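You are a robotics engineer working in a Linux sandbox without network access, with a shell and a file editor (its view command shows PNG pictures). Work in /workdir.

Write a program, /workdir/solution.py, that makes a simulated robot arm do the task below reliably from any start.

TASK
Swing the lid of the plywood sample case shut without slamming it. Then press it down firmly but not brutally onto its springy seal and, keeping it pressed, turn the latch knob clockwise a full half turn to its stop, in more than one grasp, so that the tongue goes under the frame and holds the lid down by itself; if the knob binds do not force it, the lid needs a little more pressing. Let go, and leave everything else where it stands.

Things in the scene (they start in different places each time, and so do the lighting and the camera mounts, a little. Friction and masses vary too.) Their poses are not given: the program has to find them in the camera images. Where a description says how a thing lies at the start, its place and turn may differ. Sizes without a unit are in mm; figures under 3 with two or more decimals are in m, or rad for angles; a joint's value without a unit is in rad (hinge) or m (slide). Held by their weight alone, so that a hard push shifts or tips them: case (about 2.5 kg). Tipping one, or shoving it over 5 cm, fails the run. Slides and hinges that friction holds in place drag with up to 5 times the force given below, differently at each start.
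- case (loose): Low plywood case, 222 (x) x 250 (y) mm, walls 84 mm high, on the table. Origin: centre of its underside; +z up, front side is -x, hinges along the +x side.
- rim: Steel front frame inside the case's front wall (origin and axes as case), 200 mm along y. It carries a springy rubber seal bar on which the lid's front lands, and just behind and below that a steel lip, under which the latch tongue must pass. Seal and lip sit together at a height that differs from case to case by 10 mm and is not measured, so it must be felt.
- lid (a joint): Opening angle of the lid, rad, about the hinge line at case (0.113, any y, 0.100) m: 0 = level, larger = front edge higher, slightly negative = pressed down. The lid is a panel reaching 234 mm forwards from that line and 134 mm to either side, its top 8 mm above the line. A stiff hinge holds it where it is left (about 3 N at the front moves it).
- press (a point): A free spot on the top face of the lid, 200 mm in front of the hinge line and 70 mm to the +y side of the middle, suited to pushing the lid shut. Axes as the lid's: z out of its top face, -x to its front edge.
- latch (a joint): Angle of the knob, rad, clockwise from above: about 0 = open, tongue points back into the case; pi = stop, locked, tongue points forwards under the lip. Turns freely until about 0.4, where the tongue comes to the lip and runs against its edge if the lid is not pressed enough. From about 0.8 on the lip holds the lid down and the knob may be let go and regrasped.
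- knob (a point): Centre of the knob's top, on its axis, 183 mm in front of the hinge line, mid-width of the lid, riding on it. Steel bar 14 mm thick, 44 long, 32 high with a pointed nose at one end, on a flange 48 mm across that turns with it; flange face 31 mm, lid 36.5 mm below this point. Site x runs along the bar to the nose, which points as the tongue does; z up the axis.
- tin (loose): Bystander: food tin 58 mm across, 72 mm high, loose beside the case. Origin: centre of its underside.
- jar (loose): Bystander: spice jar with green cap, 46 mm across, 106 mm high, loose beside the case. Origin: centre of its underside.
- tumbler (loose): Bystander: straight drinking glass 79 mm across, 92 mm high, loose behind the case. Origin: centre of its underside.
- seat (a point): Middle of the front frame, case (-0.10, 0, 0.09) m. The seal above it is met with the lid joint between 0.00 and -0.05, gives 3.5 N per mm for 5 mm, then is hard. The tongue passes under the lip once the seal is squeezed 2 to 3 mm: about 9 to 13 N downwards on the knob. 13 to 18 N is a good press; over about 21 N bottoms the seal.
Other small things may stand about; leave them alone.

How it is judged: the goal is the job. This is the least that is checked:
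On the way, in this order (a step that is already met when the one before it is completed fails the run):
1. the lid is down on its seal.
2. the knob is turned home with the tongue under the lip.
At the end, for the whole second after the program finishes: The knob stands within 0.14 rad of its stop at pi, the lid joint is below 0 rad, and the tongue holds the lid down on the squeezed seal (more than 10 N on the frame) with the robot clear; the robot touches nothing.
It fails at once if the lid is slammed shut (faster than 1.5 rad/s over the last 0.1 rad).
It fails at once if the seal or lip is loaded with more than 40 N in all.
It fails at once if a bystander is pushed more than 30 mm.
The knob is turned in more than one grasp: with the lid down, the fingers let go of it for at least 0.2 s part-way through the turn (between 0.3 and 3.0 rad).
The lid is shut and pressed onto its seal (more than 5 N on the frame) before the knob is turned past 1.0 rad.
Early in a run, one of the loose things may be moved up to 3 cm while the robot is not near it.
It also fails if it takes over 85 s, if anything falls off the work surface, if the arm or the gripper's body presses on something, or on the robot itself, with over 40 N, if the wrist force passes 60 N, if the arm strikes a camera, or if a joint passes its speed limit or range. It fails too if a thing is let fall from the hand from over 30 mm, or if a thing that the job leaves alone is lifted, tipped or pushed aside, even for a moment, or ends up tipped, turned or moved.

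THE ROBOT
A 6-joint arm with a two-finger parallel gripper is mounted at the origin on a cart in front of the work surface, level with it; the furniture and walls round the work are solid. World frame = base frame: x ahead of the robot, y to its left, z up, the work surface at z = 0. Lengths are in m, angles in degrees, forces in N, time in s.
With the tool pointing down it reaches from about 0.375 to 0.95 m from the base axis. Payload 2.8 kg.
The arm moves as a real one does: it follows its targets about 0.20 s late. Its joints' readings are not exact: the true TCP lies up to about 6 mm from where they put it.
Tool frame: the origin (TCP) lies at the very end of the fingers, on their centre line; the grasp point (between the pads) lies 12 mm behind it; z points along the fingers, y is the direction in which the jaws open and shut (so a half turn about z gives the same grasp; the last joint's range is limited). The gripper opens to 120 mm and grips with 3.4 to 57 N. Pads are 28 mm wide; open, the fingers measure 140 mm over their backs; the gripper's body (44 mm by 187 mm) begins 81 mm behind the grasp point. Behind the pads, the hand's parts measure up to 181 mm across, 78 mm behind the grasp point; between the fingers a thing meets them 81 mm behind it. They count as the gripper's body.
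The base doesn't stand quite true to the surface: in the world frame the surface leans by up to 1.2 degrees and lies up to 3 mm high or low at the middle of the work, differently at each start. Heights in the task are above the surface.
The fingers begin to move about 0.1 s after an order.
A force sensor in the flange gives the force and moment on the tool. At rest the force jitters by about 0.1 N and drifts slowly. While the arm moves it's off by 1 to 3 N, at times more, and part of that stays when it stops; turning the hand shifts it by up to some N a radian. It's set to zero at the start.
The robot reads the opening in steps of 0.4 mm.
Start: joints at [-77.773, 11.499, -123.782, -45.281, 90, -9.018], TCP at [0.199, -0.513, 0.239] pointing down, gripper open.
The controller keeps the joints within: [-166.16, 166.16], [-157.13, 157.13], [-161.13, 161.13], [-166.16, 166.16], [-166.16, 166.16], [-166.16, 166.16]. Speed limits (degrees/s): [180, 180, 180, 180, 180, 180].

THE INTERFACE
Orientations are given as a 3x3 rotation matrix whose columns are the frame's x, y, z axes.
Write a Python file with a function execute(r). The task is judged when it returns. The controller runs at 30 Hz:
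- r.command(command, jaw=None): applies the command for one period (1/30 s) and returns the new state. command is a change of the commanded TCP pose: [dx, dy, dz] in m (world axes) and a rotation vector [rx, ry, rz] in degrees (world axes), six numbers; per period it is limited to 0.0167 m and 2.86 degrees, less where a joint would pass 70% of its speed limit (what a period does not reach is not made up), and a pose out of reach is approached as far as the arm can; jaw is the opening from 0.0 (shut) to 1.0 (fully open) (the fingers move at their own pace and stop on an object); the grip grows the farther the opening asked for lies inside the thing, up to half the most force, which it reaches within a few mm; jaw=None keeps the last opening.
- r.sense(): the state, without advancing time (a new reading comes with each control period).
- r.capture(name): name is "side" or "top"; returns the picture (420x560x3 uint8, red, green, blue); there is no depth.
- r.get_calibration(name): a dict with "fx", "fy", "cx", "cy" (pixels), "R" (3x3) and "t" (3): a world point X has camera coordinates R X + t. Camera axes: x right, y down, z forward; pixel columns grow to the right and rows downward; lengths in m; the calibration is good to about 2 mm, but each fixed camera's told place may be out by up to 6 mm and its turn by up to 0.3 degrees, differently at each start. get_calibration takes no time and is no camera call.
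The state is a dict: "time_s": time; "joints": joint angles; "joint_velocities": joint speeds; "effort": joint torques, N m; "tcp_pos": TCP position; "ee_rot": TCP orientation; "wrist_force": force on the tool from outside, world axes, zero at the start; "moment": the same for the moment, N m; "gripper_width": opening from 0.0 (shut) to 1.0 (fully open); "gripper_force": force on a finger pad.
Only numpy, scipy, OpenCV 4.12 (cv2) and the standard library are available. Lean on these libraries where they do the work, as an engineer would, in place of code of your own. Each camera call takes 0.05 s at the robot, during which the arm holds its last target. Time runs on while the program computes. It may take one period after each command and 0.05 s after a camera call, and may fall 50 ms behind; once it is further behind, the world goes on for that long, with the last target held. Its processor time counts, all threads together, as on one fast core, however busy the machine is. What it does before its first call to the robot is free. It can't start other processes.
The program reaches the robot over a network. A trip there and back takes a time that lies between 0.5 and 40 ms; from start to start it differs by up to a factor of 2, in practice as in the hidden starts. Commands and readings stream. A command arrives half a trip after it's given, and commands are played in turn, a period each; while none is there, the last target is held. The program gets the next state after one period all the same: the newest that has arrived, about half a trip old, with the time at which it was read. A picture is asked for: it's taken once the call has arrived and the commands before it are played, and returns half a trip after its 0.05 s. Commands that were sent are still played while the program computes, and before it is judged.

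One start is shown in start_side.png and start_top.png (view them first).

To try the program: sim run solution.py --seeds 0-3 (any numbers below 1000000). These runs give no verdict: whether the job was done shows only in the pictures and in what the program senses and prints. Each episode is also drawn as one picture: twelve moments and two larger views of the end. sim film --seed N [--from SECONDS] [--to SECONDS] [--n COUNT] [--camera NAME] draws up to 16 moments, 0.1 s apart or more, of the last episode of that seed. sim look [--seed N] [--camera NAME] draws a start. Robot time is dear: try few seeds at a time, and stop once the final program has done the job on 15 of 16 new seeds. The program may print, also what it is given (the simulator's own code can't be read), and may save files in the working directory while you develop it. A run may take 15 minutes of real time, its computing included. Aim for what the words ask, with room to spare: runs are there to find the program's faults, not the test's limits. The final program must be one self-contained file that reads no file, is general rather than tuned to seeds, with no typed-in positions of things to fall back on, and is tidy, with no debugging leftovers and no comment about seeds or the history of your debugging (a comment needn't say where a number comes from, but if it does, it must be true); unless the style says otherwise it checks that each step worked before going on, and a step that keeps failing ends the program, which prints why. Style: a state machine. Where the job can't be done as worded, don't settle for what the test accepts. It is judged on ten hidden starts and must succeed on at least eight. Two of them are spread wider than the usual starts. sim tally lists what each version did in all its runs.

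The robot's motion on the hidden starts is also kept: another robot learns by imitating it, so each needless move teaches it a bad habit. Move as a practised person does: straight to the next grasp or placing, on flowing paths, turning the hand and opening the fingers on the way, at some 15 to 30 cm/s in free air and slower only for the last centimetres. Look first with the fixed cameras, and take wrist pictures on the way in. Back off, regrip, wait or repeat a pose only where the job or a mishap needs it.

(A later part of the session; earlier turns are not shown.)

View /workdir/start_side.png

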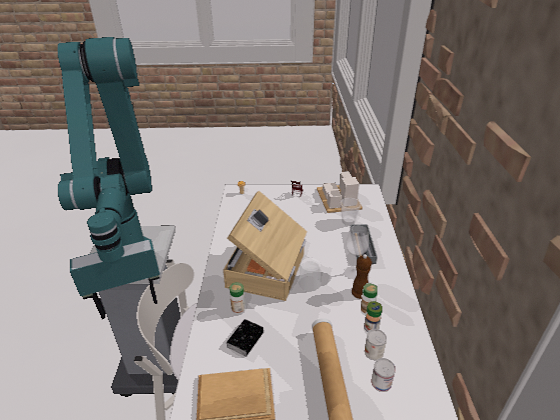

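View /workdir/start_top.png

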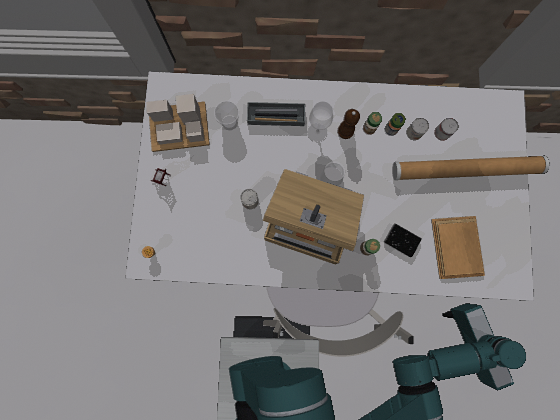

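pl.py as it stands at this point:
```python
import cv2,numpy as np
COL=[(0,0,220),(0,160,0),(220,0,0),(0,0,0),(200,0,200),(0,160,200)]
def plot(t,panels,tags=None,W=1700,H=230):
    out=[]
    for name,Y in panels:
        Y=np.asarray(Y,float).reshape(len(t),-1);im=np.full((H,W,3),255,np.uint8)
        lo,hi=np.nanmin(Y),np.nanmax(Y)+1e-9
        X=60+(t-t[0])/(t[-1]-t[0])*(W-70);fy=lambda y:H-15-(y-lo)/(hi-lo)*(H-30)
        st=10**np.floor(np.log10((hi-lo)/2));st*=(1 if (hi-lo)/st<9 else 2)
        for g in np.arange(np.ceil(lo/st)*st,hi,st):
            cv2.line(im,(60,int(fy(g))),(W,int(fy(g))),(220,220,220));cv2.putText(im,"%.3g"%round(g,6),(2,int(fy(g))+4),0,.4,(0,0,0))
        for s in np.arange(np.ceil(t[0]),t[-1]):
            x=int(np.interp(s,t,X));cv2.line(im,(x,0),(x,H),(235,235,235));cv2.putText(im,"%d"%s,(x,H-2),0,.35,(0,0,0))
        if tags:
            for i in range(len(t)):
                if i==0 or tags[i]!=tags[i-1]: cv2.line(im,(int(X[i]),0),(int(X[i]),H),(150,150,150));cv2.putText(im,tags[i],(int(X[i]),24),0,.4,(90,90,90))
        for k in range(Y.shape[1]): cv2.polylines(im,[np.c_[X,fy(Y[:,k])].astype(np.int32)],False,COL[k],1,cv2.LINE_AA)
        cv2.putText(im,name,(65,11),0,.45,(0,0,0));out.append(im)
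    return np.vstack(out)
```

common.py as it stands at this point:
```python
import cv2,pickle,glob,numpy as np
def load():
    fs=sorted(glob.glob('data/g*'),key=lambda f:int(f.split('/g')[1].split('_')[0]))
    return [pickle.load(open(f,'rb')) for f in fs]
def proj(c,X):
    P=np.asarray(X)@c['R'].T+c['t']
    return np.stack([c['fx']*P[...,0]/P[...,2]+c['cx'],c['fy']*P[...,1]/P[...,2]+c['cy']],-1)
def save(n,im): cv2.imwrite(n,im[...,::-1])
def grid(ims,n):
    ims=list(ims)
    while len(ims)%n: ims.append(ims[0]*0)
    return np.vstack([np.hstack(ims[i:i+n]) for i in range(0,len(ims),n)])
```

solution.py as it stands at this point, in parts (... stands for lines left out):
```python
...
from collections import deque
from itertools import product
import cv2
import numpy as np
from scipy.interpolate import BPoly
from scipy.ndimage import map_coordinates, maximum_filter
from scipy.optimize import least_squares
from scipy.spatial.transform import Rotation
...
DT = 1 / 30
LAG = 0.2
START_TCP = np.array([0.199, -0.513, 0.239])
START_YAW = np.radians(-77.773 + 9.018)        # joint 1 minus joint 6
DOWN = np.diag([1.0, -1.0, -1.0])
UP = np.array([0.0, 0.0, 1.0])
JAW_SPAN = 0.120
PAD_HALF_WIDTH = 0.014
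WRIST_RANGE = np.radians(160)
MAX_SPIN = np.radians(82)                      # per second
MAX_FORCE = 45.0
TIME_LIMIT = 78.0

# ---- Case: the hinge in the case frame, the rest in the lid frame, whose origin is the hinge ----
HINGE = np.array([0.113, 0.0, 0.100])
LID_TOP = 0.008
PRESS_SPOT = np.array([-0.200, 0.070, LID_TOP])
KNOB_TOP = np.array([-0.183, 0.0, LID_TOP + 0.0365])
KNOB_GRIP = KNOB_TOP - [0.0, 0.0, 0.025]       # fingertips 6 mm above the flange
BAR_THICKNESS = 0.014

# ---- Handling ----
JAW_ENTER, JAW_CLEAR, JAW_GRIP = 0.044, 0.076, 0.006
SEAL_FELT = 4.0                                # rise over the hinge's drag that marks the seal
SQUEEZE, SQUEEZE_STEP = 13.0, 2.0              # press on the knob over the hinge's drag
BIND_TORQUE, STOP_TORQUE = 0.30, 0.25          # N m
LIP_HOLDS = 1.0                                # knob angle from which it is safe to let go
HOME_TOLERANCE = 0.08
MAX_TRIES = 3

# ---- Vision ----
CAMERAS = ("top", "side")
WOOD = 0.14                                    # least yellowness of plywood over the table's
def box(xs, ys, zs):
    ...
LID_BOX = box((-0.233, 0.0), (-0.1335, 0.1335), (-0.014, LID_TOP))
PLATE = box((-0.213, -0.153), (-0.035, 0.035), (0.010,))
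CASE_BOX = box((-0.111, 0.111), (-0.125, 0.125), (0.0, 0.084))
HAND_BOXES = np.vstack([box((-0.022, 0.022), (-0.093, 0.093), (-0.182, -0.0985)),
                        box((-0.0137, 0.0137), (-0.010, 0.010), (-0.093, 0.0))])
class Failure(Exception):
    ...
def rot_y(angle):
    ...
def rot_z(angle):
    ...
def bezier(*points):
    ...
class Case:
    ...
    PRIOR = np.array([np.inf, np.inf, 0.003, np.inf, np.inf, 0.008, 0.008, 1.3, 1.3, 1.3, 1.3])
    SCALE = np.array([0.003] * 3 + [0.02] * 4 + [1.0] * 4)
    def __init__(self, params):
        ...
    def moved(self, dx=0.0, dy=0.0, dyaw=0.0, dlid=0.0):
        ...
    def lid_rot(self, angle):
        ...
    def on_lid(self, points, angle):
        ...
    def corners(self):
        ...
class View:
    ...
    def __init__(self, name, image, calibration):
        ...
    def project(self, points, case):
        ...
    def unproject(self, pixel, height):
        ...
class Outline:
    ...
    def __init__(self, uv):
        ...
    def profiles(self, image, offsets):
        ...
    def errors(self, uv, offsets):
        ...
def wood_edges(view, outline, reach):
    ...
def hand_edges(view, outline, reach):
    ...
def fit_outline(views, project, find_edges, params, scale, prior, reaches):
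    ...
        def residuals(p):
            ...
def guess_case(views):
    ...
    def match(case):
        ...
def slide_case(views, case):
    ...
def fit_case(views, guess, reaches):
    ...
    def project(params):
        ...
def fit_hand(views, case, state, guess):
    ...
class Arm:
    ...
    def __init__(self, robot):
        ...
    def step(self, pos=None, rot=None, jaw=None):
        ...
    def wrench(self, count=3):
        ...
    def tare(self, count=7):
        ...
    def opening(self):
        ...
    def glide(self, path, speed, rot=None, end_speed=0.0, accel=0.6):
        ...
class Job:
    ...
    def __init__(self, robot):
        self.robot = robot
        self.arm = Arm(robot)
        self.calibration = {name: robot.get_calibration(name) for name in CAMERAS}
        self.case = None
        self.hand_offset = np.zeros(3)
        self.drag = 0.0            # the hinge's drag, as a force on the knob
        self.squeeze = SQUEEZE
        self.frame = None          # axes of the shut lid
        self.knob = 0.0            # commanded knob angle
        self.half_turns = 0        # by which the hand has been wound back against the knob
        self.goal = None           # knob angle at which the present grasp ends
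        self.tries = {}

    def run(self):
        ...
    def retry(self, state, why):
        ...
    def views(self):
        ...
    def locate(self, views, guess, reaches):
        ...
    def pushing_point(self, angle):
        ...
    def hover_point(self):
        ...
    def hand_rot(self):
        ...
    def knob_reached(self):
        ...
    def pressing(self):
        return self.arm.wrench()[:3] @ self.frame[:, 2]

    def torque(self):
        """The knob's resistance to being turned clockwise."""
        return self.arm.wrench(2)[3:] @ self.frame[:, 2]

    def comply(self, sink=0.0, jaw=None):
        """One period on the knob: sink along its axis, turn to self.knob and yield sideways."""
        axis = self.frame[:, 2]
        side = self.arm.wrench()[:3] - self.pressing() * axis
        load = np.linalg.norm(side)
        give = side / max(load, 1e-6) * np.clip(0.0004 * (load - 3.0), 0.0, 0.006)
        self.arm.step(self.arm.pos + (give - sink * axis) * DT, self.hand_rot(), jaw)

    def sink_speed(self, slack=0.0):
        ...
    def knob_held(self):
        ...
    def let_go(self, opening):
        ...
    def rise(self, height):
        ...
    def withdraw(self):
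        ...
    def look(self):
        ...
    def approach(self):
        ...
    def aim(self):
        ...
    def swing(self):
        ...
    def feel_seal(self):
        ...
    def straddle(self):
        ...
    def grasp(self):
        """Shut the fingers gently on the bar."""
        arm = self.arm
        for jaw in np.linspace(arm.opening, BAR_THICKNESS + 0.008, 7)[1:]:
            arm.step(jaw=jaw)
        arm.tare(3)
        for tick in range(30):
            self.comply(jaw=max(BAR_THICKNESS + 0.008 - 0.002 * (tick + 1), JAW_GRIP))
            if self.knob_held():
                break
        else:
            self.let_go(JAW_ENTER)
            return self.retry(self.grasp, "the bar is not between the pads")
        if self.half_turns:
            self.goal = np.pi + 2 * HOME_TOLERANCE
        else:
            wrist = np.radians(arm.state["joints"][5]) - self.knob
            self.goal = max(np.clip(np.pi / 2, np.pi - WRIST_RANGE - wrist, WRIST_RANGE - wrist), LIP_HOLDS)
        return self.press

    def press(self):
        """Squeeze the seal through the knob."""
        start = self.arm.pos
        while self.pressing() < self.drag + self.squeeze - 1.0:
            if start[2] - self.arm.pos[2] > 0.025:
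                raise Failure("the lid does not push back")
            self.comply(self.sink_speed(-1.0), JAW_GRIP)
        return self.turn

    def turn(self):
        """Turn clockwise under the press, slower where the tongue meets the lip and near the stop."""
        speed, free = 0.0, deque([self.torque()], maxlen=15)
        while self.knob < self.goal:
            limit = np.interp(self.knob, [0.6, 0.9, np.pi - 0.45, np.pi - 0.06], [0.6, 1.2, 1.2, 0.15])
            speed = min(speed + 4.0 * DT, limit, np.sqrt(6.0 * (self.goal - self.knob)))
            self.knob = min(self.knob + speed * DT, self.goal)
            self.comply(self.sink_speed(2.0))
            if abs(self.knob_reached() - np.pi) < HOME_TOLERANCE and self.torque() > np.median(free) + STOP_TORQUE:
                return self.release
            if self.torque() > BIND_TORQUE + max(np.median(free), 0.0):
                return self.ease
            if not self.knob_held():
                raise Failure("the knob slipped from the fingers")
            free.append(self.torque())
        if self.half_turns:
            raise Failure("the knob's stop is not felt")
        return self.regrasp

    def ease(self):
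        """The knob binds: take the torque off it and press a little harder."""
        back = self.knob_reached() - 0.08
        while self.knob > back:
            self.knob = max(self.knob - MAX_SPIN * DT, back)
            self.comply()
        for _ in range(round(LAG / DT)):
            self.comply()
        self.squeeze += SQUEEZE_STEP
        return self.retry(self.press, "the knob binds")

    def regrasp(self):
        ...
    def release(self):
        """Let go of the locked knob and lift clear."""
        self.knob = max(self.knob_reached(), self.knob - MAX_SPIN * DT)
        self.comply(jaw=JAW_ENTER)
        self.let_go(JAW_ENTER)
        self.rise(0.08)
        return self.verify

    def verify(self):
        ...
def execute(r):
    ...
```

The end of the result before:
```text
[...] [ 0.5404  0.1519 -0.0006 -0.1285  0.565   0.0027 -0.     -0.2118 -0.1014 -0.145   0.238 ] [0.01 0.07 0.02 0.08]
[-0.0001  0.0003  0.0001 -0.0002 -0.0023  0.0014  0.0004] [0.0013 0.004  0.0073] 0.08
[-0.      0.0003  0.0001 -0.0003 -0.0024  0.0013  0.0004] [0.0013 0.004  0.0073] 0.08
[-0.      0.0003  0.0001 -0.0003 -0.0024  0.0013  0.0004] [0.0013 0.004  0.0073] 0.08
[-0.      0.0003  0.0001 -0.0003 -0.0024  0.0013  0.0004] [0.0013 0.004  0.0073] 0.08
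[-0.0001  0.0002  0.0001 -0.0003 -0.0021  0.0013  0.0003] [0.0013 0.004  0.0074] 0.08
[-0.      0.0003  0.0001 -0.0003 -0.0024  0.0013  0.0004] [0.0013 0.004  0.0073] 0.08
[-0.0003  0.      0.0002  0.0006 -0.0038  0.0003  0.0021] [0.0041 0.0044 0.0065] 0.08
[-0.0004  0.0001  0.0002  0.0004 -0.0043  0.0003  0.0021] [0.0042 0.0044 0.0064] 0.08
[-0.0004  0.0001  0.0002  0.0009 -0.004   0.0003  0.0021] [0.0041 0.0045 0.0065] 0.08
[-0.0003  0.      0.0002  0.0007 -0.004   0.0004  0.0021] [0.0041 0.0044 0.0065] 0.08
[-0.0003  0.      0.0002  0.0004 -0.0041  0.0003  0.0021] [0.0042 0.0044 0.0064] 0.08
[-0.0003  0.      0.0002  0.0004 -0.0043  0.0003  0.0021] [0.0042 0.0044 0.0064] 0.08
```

```bash
cd /workdir; cat > tail.py <<'E'

import pickle,sys
def execute(r):
    L=[];I=[];EV=[]
    class W:
        def command(s,c,jaw=None):
            st=r.command(c,jaw);L.append(dict(st,c=job.arm.pos+np.array(c[:3]),tag=job.tag,knob=job.knob,zero=job.arm.zero,kr=job.knob_reached() if job.frame is not None else 0));return st
        def sense(s): return r.sense()
        def capture(s,n):
            im=r.capture(n);I.append(dict(n=n,im=im,s=r.sense(),tag=job.tag));return im
        def get_calibration(s,n): return r.get_calibration(n)
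    job=Job(W())
    def wrap(n):
        f=getattr(job,n)
        def g():
            job.tag=n;nx=f();EV.append(dict(tag=n,t=r.sense()['time_s'],p=job.case and job.case.params.copy(),off=job.hand_offset.copy(),drag=job.drag));return nx
        g.__name__=n;setattr(job,n,g)
    for n in "look approach aim swing feel_seal straddle grasp press turn ease regrasp release verify".split(): wrap(n)
    HOOK(job)
    name="logs/r_%06d.pkl"%int(abs(r.get_calibration("top")["t"][1])*1e6)
    try: job.run()
    finally:
        print(name);pickle.dump((L,I,EV,job.calibration),open(name,"wb"))
E
cat > dev.sh <<'E'
(cat solution.py; echo "def HOOK(job): pass"; [ -n "$2" ] && cat $2; cat tail.py) > dev.py; sim run dev.py --seeds $1 | tee last.txt | grep -v drawn | sed 's/(forces smoothed.*limit)//'
E
cat > rep.py <<'E'
import pickle,re,sys;from pl import *;from common import *;import solution as S
np.set_printoptions(precision=1,suppress=True,linewidth=170)
txt=open('last.txt').read();o=[]
for seed,f in re.findall(r'seed (\d+): .*?(logs/r_\d+.pkl)',txt,re.S):
    L,I,EV,cal=pickle.load(open(f,'rb'));g=lambda k:np.array([l[k] for l in L]);t=g('time_s');tag=g('tag')
    W=np.c_[g('wrist_force'),g('moment')]-g('zero');e={v['tag']:v for v in EV}
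    m=tag=='turn';s='%s pose %s '%(seed,np.round(EV[0]['p'][[0,1,3,4]],2).tolist())
    if 'aim' in e: s+='moved %s off %s '%(1e3*(e['aim']['p']-e['look']['p'])[:2],1e3*e['aim']['off'])
    if 'feel_seal' in e: v=e['feel_seal'];s+='-> %s lid %.3f drag %.1f sealF %.1f '%(1e3*v['off'],v['p'][4],v['drag'],W[(tag=='straddle')|(tag=='feel_seal'),2].max())
    if m.any(): s+='\n    turnFz %.1f..%.1f lat %.1f Mz first %.2f peak %.2f kmax %.3f j6 %d..%d j3 %d'%(W[m,2].min(),W[m,2].max(),np.hypot(*W[m,:2].T).max(),W[m&(g('kr')<2.9),5].max(),W[:,5].max(),g('kr').max(),g('joints')[:,5].min(),g('joints')[:,5].max(),g('joints')[:,2].min())
    V=[S.View(i['n'],i['im'],cal[i['n']]) for i in I[-2:]];c=S.fit_case(V,S.Case(EV[-1]['p']),(4,2,2))
    if c and 'aim' in e: s+=' shift %s yaw %.1f lid %.3f T %.1f'%(1e3*(c.params-e['aim']['p'])[:2],np.degrees(c.yaw-e['aim']['p'][3]),c.lid,t[-1])
    print(s)
    if seed in sys.argv[1:]:
        k=t>e['aim']['t'];k0=np.argmax(tag=='grasp');ref=g('c')[k0]
        o.append(plot(t[k],[('F '+seed,W[k,:3]),('M',W[k,3:]),('Mz',W[k,5]),('tcp, cmd mm',np.clip(1e3*np.c_[g('tcp_pos')-ref,g('c')-ref],-8,8)[k]),('w,gf,knob',np.c_[g('gripper_width')*120,g('gripper_force'),g('knob')*20,g('kr')*20][k])],list(tag[k]),H=170))
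if o: cv2.imwrite('a.png',np.vstack(o))
E
bash dev.sh 0-1; python rep.py 0 1
```

View /workdir/a.png

```text
seed 0: ran (19.64 s, 0.37 s of it while the program computed)
  peaks : {'wrist_N': 26.43, 'joint_speed': 0.46}
  printed:
    Locked: knob stopped at 3.17 rad, lid at -0.037 rad.
    logs/r_604255.pkl
seed 1: ran (20.33 s, 0.2 s of it while the program computed)
  peaks : {'wrist_N': 26.66, 'joint_speed': 0.46}
  printed:
    Locked: knob stopped at 3.15 rad, lid at -0.072 rad.
    logs/r_570556.pkl
2 run
0 pose [0.54, -0.08, 0.0, 0.67] moved [-0.1  0. ] off [2.3 0.2 4.7] -> [4.  1.7 2.7] lid -0.032 drag 4.2 sealF 16.7 
    turnFz 10.6..24.1 lat 12.3 Mz first 0.33 peak 0.77 kmax 3.186 j6 -111..68 j3 -143 shift [0.7 0.4] yaw -0.1 lid -0.038 T 18.2
1 pose [0.58, 0.06, -0.09, 0.48] moved [0.  0.1] off [-0.1  5.1  0.8] -> [ 1.6  7.4 -1.6] lid -0.069 drag 5.4 sealF 17.0 
    turnFz 10.0..23.8 lat 11.9 Mz first 0.23 peak 0.78 kmax 3.172 j6 -88..91 j3 -137 shift [-1.3  0.1] yaw -0.2 lid -0.072 T 18.8
```

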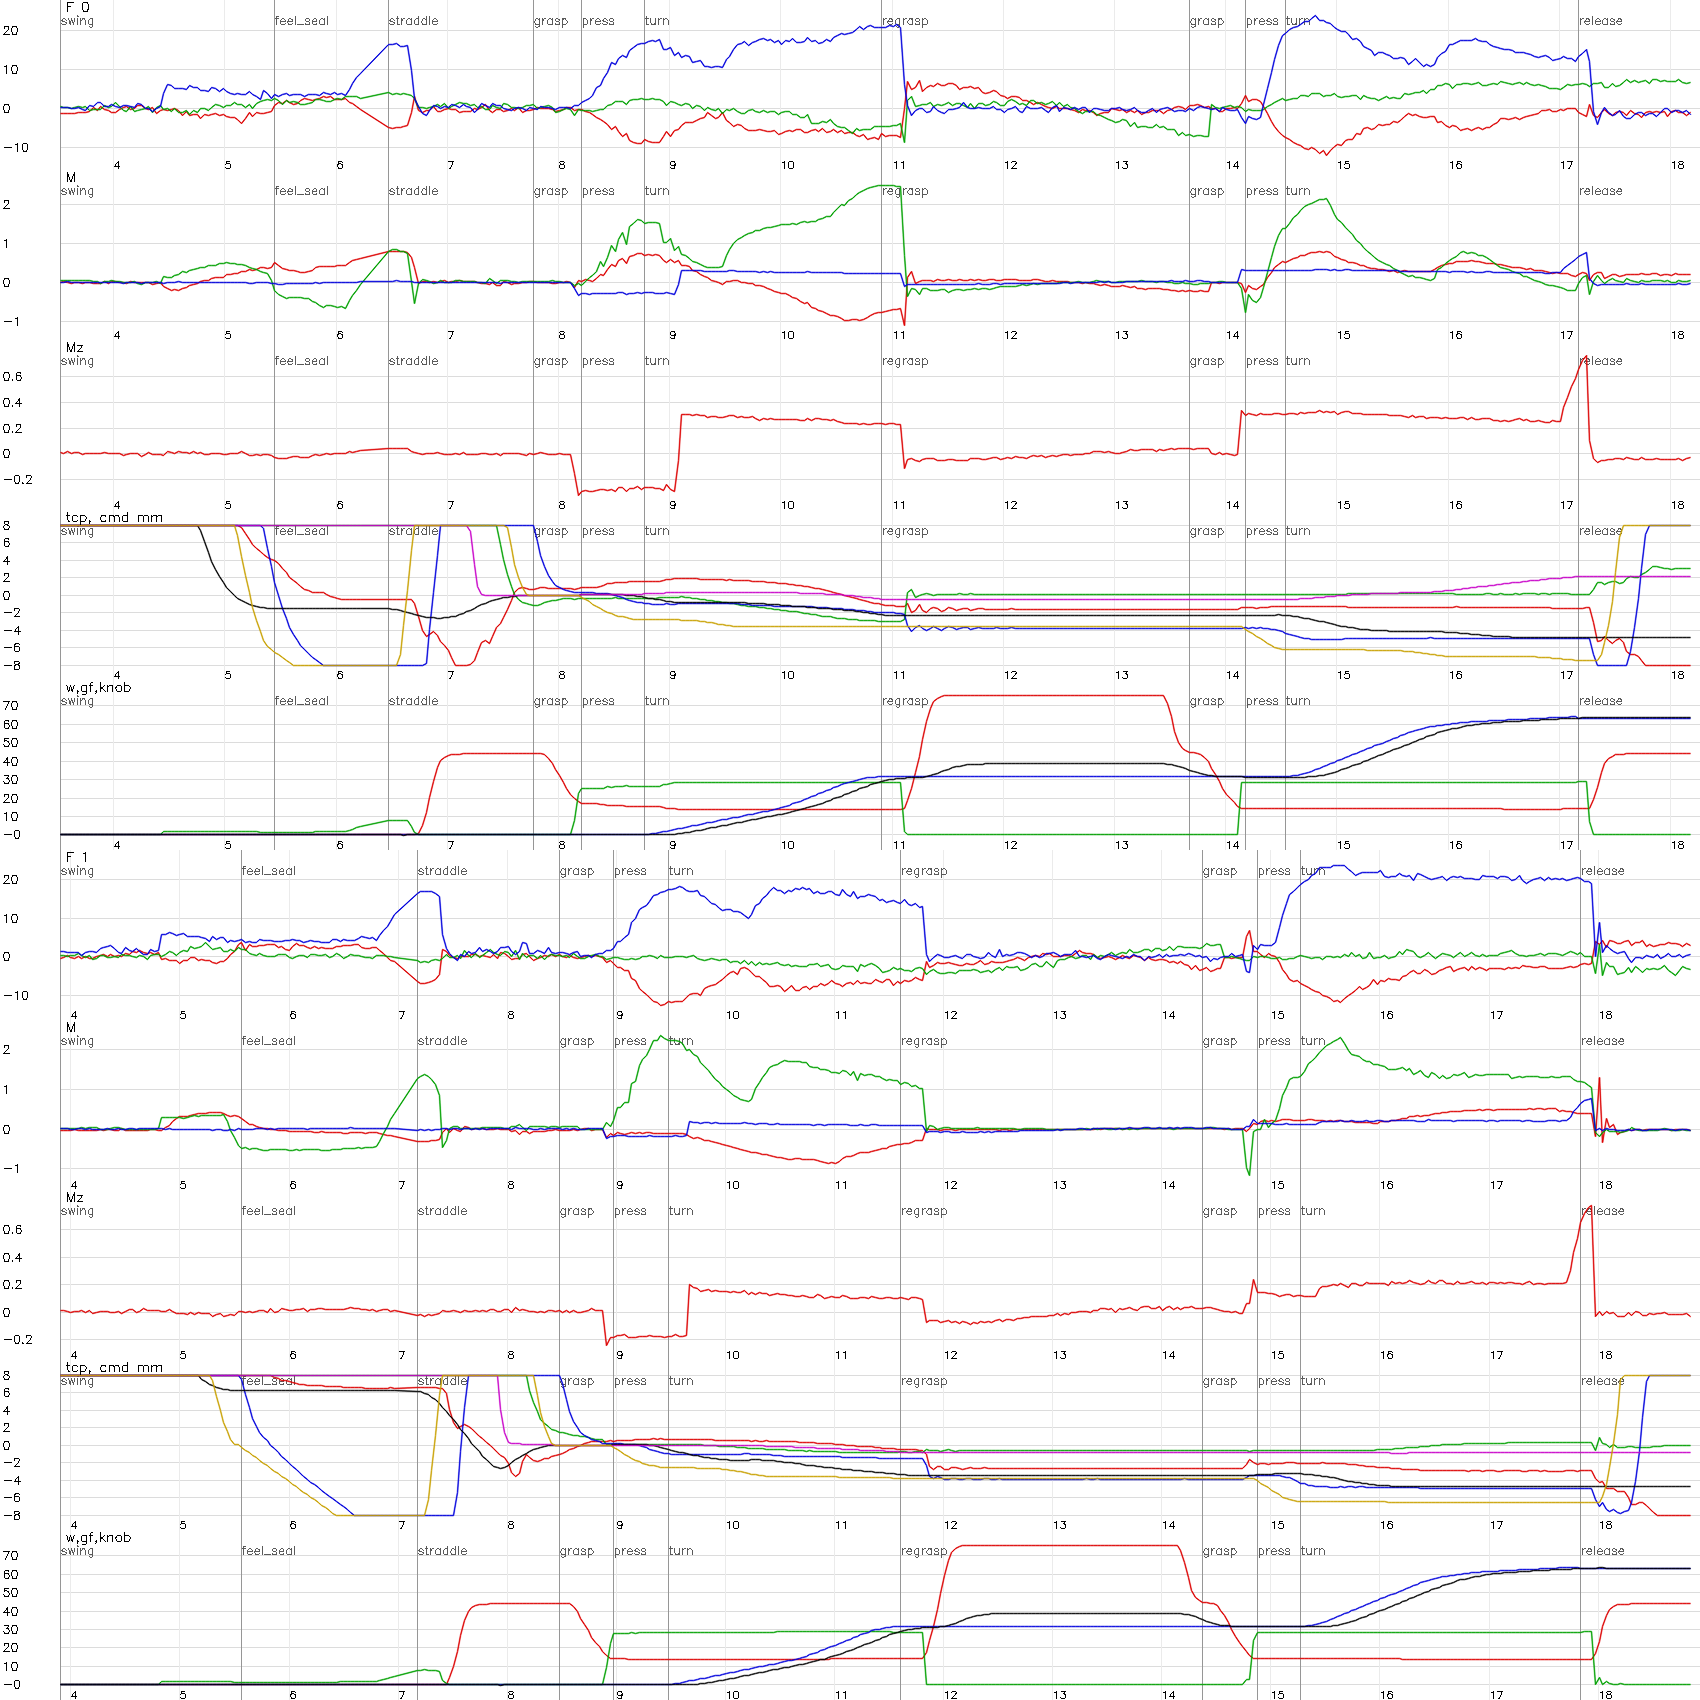

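```bash
cd /workdir; python - <<'E'
s=open('solution.py').read()
def R(a,b):
    global s
    assert s.count(a)==1,a
    s=s.replace(a,b)
R("WRIST_RANGE =","SENSOR_HEIGHT = 0.205                          # of the wrist sensor above the fingertips\nPRESS_STIFFNESS = 6000.0                       # N per m that the target sinks while on the knob\nWRIST_RANGE =")
R("SQUEEZE, SQUEEZE_STEP = 13.0, 2.0 ","SQUEEZE, SQUEEZE_STEP = 12.5, 2.0 ")
R("BIND_TORQUE, STOP_TORQUE = 0.30, 0.25          # N m\n","EXTRA_TORQUE = 0.2                             # N m over the knob's friction: it binds or is home\nMAX_TORQUE = 0.7                               # N m, just under what pries the fingers apart\n")
R("        self.frame = None ","        self.sunk = deque(maxlen=7)  # sinking commanded but not yet felt, per period\n        self.friction = []         # torques felt while the knob turns freely\n        self.frame = None ")
a=s.index("    def comply(");b=s.index("    def rise(")
s=s[:a]+'''    def comply(self, press=False, jaw=None):
        """One period on the knob: turn to self.knob, yield sideways and, if asked, keep up the press.

        The press only ever sinks, because the joints stick when they reverse. Side forces are
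        taken from the moments, which drift far less than the forces as the hand turns.
        """
        arm, axis = self.arm, self.frame[:, 2]
        side = np.cross(axis, arm.wrench()[3:]) / SENSOR_HEIGHT
        load = np.linalg.norm(side)
        give = side / max(load, 1e-6) * np.clip(0.0003 * (load - 3.0), 0.0, 0.006) * DT
        lacking = self.drag + self.squeeze - self.pressing() - PRESS_STIFFNESS * sum(self.sunk)
        self.sunk.append(np.clip(0.0008 * lacking, 0.0, 0.008) * DT if press else 0.0)
        # Under a vertical load the arm bends outwards, so the target sinks towards the base.
        outwards = np.append(arm.pos[:2], 0.0) / np.linalg.norm(arm.pos[:2])
        arm.step(arm.pos + give - self.sunk[-1] * (axis + 0.5 * outwards), self.hand_rot(), jaw)

    def knob_held(self):
        return -0.004 < self.arm.opening - BAR_THICKNESS < 0.010 and self.arm.state["gripper_force"] > 10

    def let_go(self, opening):
        """Open the fingers and take the load off the arm, so that the hand does not jump."""
        rest = self.arm.state["tcp_pos"] + 0.002 * UP
        for _ in range(30):
            self.arm.step(rest, self.hand_rot(), opening)
            if self.arm.opening > 0.5 * opening:
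                return
        raise Failure("the fingers do not open")

'''+s[b:]
R("self.comply(self.sink_speed(-1.0), JAW_GRIP)","self.comply(press=True, jaw=JAW_GRIP)")
R("self.drag + self.squeeze - 1.0:","self.drag + self.squeeze - 2.5:")
a=s.index("        speed, free = 0.0");b=s.index("        if self.half_turns:\n            raise")
s=s[:a]+'''        speed, recent = 0.0, deque([self.torque()], maxlen=15)
        while self.knob < self.goal:
            limit = np.interp(self.knob, [0.6, 0.9, np.pi - 0.4, np.pi - 0.05], [0.6, 1.2, 1.2, 0.17])
            speed = min(speed + 4.0 * DT, limit, np.sqrt(6.0 * (self.goal - self.knob)))
            self.knob = min(self.knob + speed * DT, self.goal)
            self.comply(press=True)
            angle, torque = self.knob_reached(), self.torque()
            if not self.knob_held():
                raise Failure("the knob slipped from the fingers")
            if angle > np.pi - HOME_TOLERANCE:
                if torque > min(np.median(recent) + EXTRA_TORQUE, MAX_TORQUE):
                    return self.release
            elif torque > MAX_TORQUE or (angle > FREE_TURN[1] and torque > np.median(self.friction) + EXTRA_TORQUE):
                return self.ease
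            if FREE_TURN[0] < angle < FREE_TURN[1]:
                self.friction.append(torque)
            recent.append(torque)
'''+s[b:]
R("LIP_HOLDS =","FREE_TURN = (0.2, 0.34)                        # knob angles short of the lip, to gauge its friction\nLIP_HOLDS =")
R("""            self.comply()
        self.let_go(JAW_CLEAR)""","""            self.comply()
        self.let_go(JAW_CLEAR)""")
R("        self.comply(jaw=JAW_ENTER)\n","")
open('solution.py','w').write(s)
E
cat > probe.py <<'E'
def HOOK(job):
    v=job.verify;fs=job.feel_seal;st={}
    def feel():
        st['p']=job.arm.pos.copy();return fs()
    feel.__name__='feel_seal';job.feel_seal=feel
    def ver():
        v();arm=job.arm;job.tag='probe_move'
        p=st['p'];up=p+[0,0,.06]
        for q in arm.glide(bezier(arm.pos,up,up,p),.1,job.case.rot@DOWN): arm.step(*q,jaw=0.)
        arm.tare();job.tag='probe'
        while arm.wrench()[2]<19 and arm.pos[2]>p[2]-.035: arm.step(arm.pos-.004*DT*UP)
        job.rise(.05)
    ver.__name__='verify';job.verify=ver
E
bash dev.sh 2-4 probe.py; python rep.py 2 3
cat > pr.py <<'E'
import pickle,re,numpy as np
for seed,f in re.findall(r'seed (\d+): .*?(logs/r_\d+.pkl)',open('last.txt').read(),re.S):
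    L,I,EV,cal=pickle.load(open(f,'rb'))
    for tag in('feel_seal','probe'):
        l=[x for x in L if x['tag']==tag];k=L.index(l[-1]) if 0 else [i for i,x in enumerate(L) if x['tag']==tag][-1]
        n=14 if tag=='feel_seal' else 44
        print(seed,tag,' '.join('%.1f:%.1f'%(1e3*x['tcp_pos'][2],x['wrist_force'][2]-x['zero'][2]) for x in L[k-n:k+7:2]))
E
python pr.py
```

View /workdir/a.png

```text
seed 2: ran (23.48 s, 0.27 s of it while the program computed)
  peaks : {'wrist_N': 25.71, 'joint_speed': 0.46}
  printed:
    Locked: knob stopped at 3.16 rad, lid at -0.021 rad.
    logs/r_587577.pkl
seed 3: ran (26.0 s, 0.06 s of it while the program computed)
  peaks : {'wrist_N': 25.08, 'joint_speed': 0.46}
  printed:
    Locked: knob stopped at 3.15 rad, lid at -0.064 rad.
    logs/r_581983.pkl
seed 4: ran (26.77 s, 0.22 s of it while the program computed)
  peaks : {'wrist_N': 26.5, 'joint_speed': 0.46}
  printed:
    Locked: knob stopped at 3.16 rad, lid at -0.061 rad.
    logs/r_608726.pkl
3 run
2 pose [0.53, -0.07, 0.07, 0.57] moved [-0.   0.1] off [3.8 0.7 7.1] -> [6.8 2.5 4.9] lid -0.018 drag 3.1 sealF 15.2 
    turnFz 6.2..18.8 lat 13.7 Mz first 0.37 peak 0.88 kmax 3.181 j6 -115..64 j3 -145 shift [1.4 0. ] yaw -0.0 lid -0.018 T 22.1
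3 pose [0.54, -0.0, -0.21, 0.36] moved [-0.1 -0.1] off [ 3.1 -4.2  3.8] -> [ 5.  -2.9  1.3] lid -0.059 drag 4.4 sealF 16.0 
    turnFz 11.4..18.1 lat 15.2 Mz first 0.16 peak 0.77 kmax 3.172 j6 -86..93 j3 -145 shift [ 0.9 -0. ] yaw -0.2 lid -0.064 T 24.7
4 pose [0.59, 0.1, -0.2, 0.6] moved [0.  0.2] off [-4.7 -0.7  5.2] -> [-1.6  3.2  1. ] lid -0.053 drag 2.7 sealF 15.7 
    turnFz 7.8..14.0 lat 14.1 Mz first 0.32 peak 0.77 kmax 3.178 j6 -75..104 j3 -135 shift [ 1.4 -0.8] yaw -0.2 lid -0.060 T 25.4
2 feel_seal 109.3:3.1 107.2:3.2 105.9:2.7 104.8:2.9 104.0:3.1 103.2:3.2 102.7:5.4 102.2:8.2 100.9:15.1 100.9:15.2 100.9:14.9
2 probe 102.1:-0.3 101.8:-0.3 101.5:-0.0 101.3:-0.2 101.0:-0.1 100.8:1.4 100.7:4.3 100.6:8.0 100.6:11.7 100.5:14.5 100.4:17.3 100.3:18.0 100.1:19.5 99.9:20.4 99.7:21.6 99.6:20.7 99.6:17.4 100.9:0.5 103.9:-1.3 110.9:-0.5 117.6:-0.5 124.5:-0.4 130.9:0.9
3 feel_seal 101.1:4.3 100.4:4.6 99.7:4.1 99.1:3.7 98.4:4.1 97.8:5.3 97.3:7.6 96.9:10.3 95.8:15.4 95.8:15.4 95.8:15.4
3 probe 96.8:0.0 96.4:0.0 96.2:0.2 95.9:-0.2 95.7:-0.2 95.4:0.7 95.4:3.3 95.3:6.7 95.2:9.9 95.2:12.4 95.1:15.2 95.1:18.1 94.9:19.5 94.7:20.3 94.6:20.8 94.5:19.8 94.6:14.1 96.0:-0.9 100.0:-2.1 107.6:0.2 114.4:-0.7 120.9:0.1 126.5:0.1
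4 feel_seal 103.6:2.4 102.9:2.5 102.1:2.2 101.5:2.0 100.8:2.1 100.3:4.3 99.8:6.4 99.4:8.6 98.1:15.7 98.0:15.6 98.0:15.4
4 probe 97.9:0.1 97.8:1.9 97.7:4.8 97.6:7.6 97.6:10.8 97.5:13.0 97.5:15.0 97.4:14.2 97.4:15.0 97.3:18.1 97.2:18.1 97.2:18.1 97.1:19.6 96.9:20.4 96.7:21.2 96.6:20.4 96.7:20.8 97.1:10.1 99.2:-1.5 104.9:-1.8 113.7:0.1 120.5:-0.1 126.9:-1.8
```

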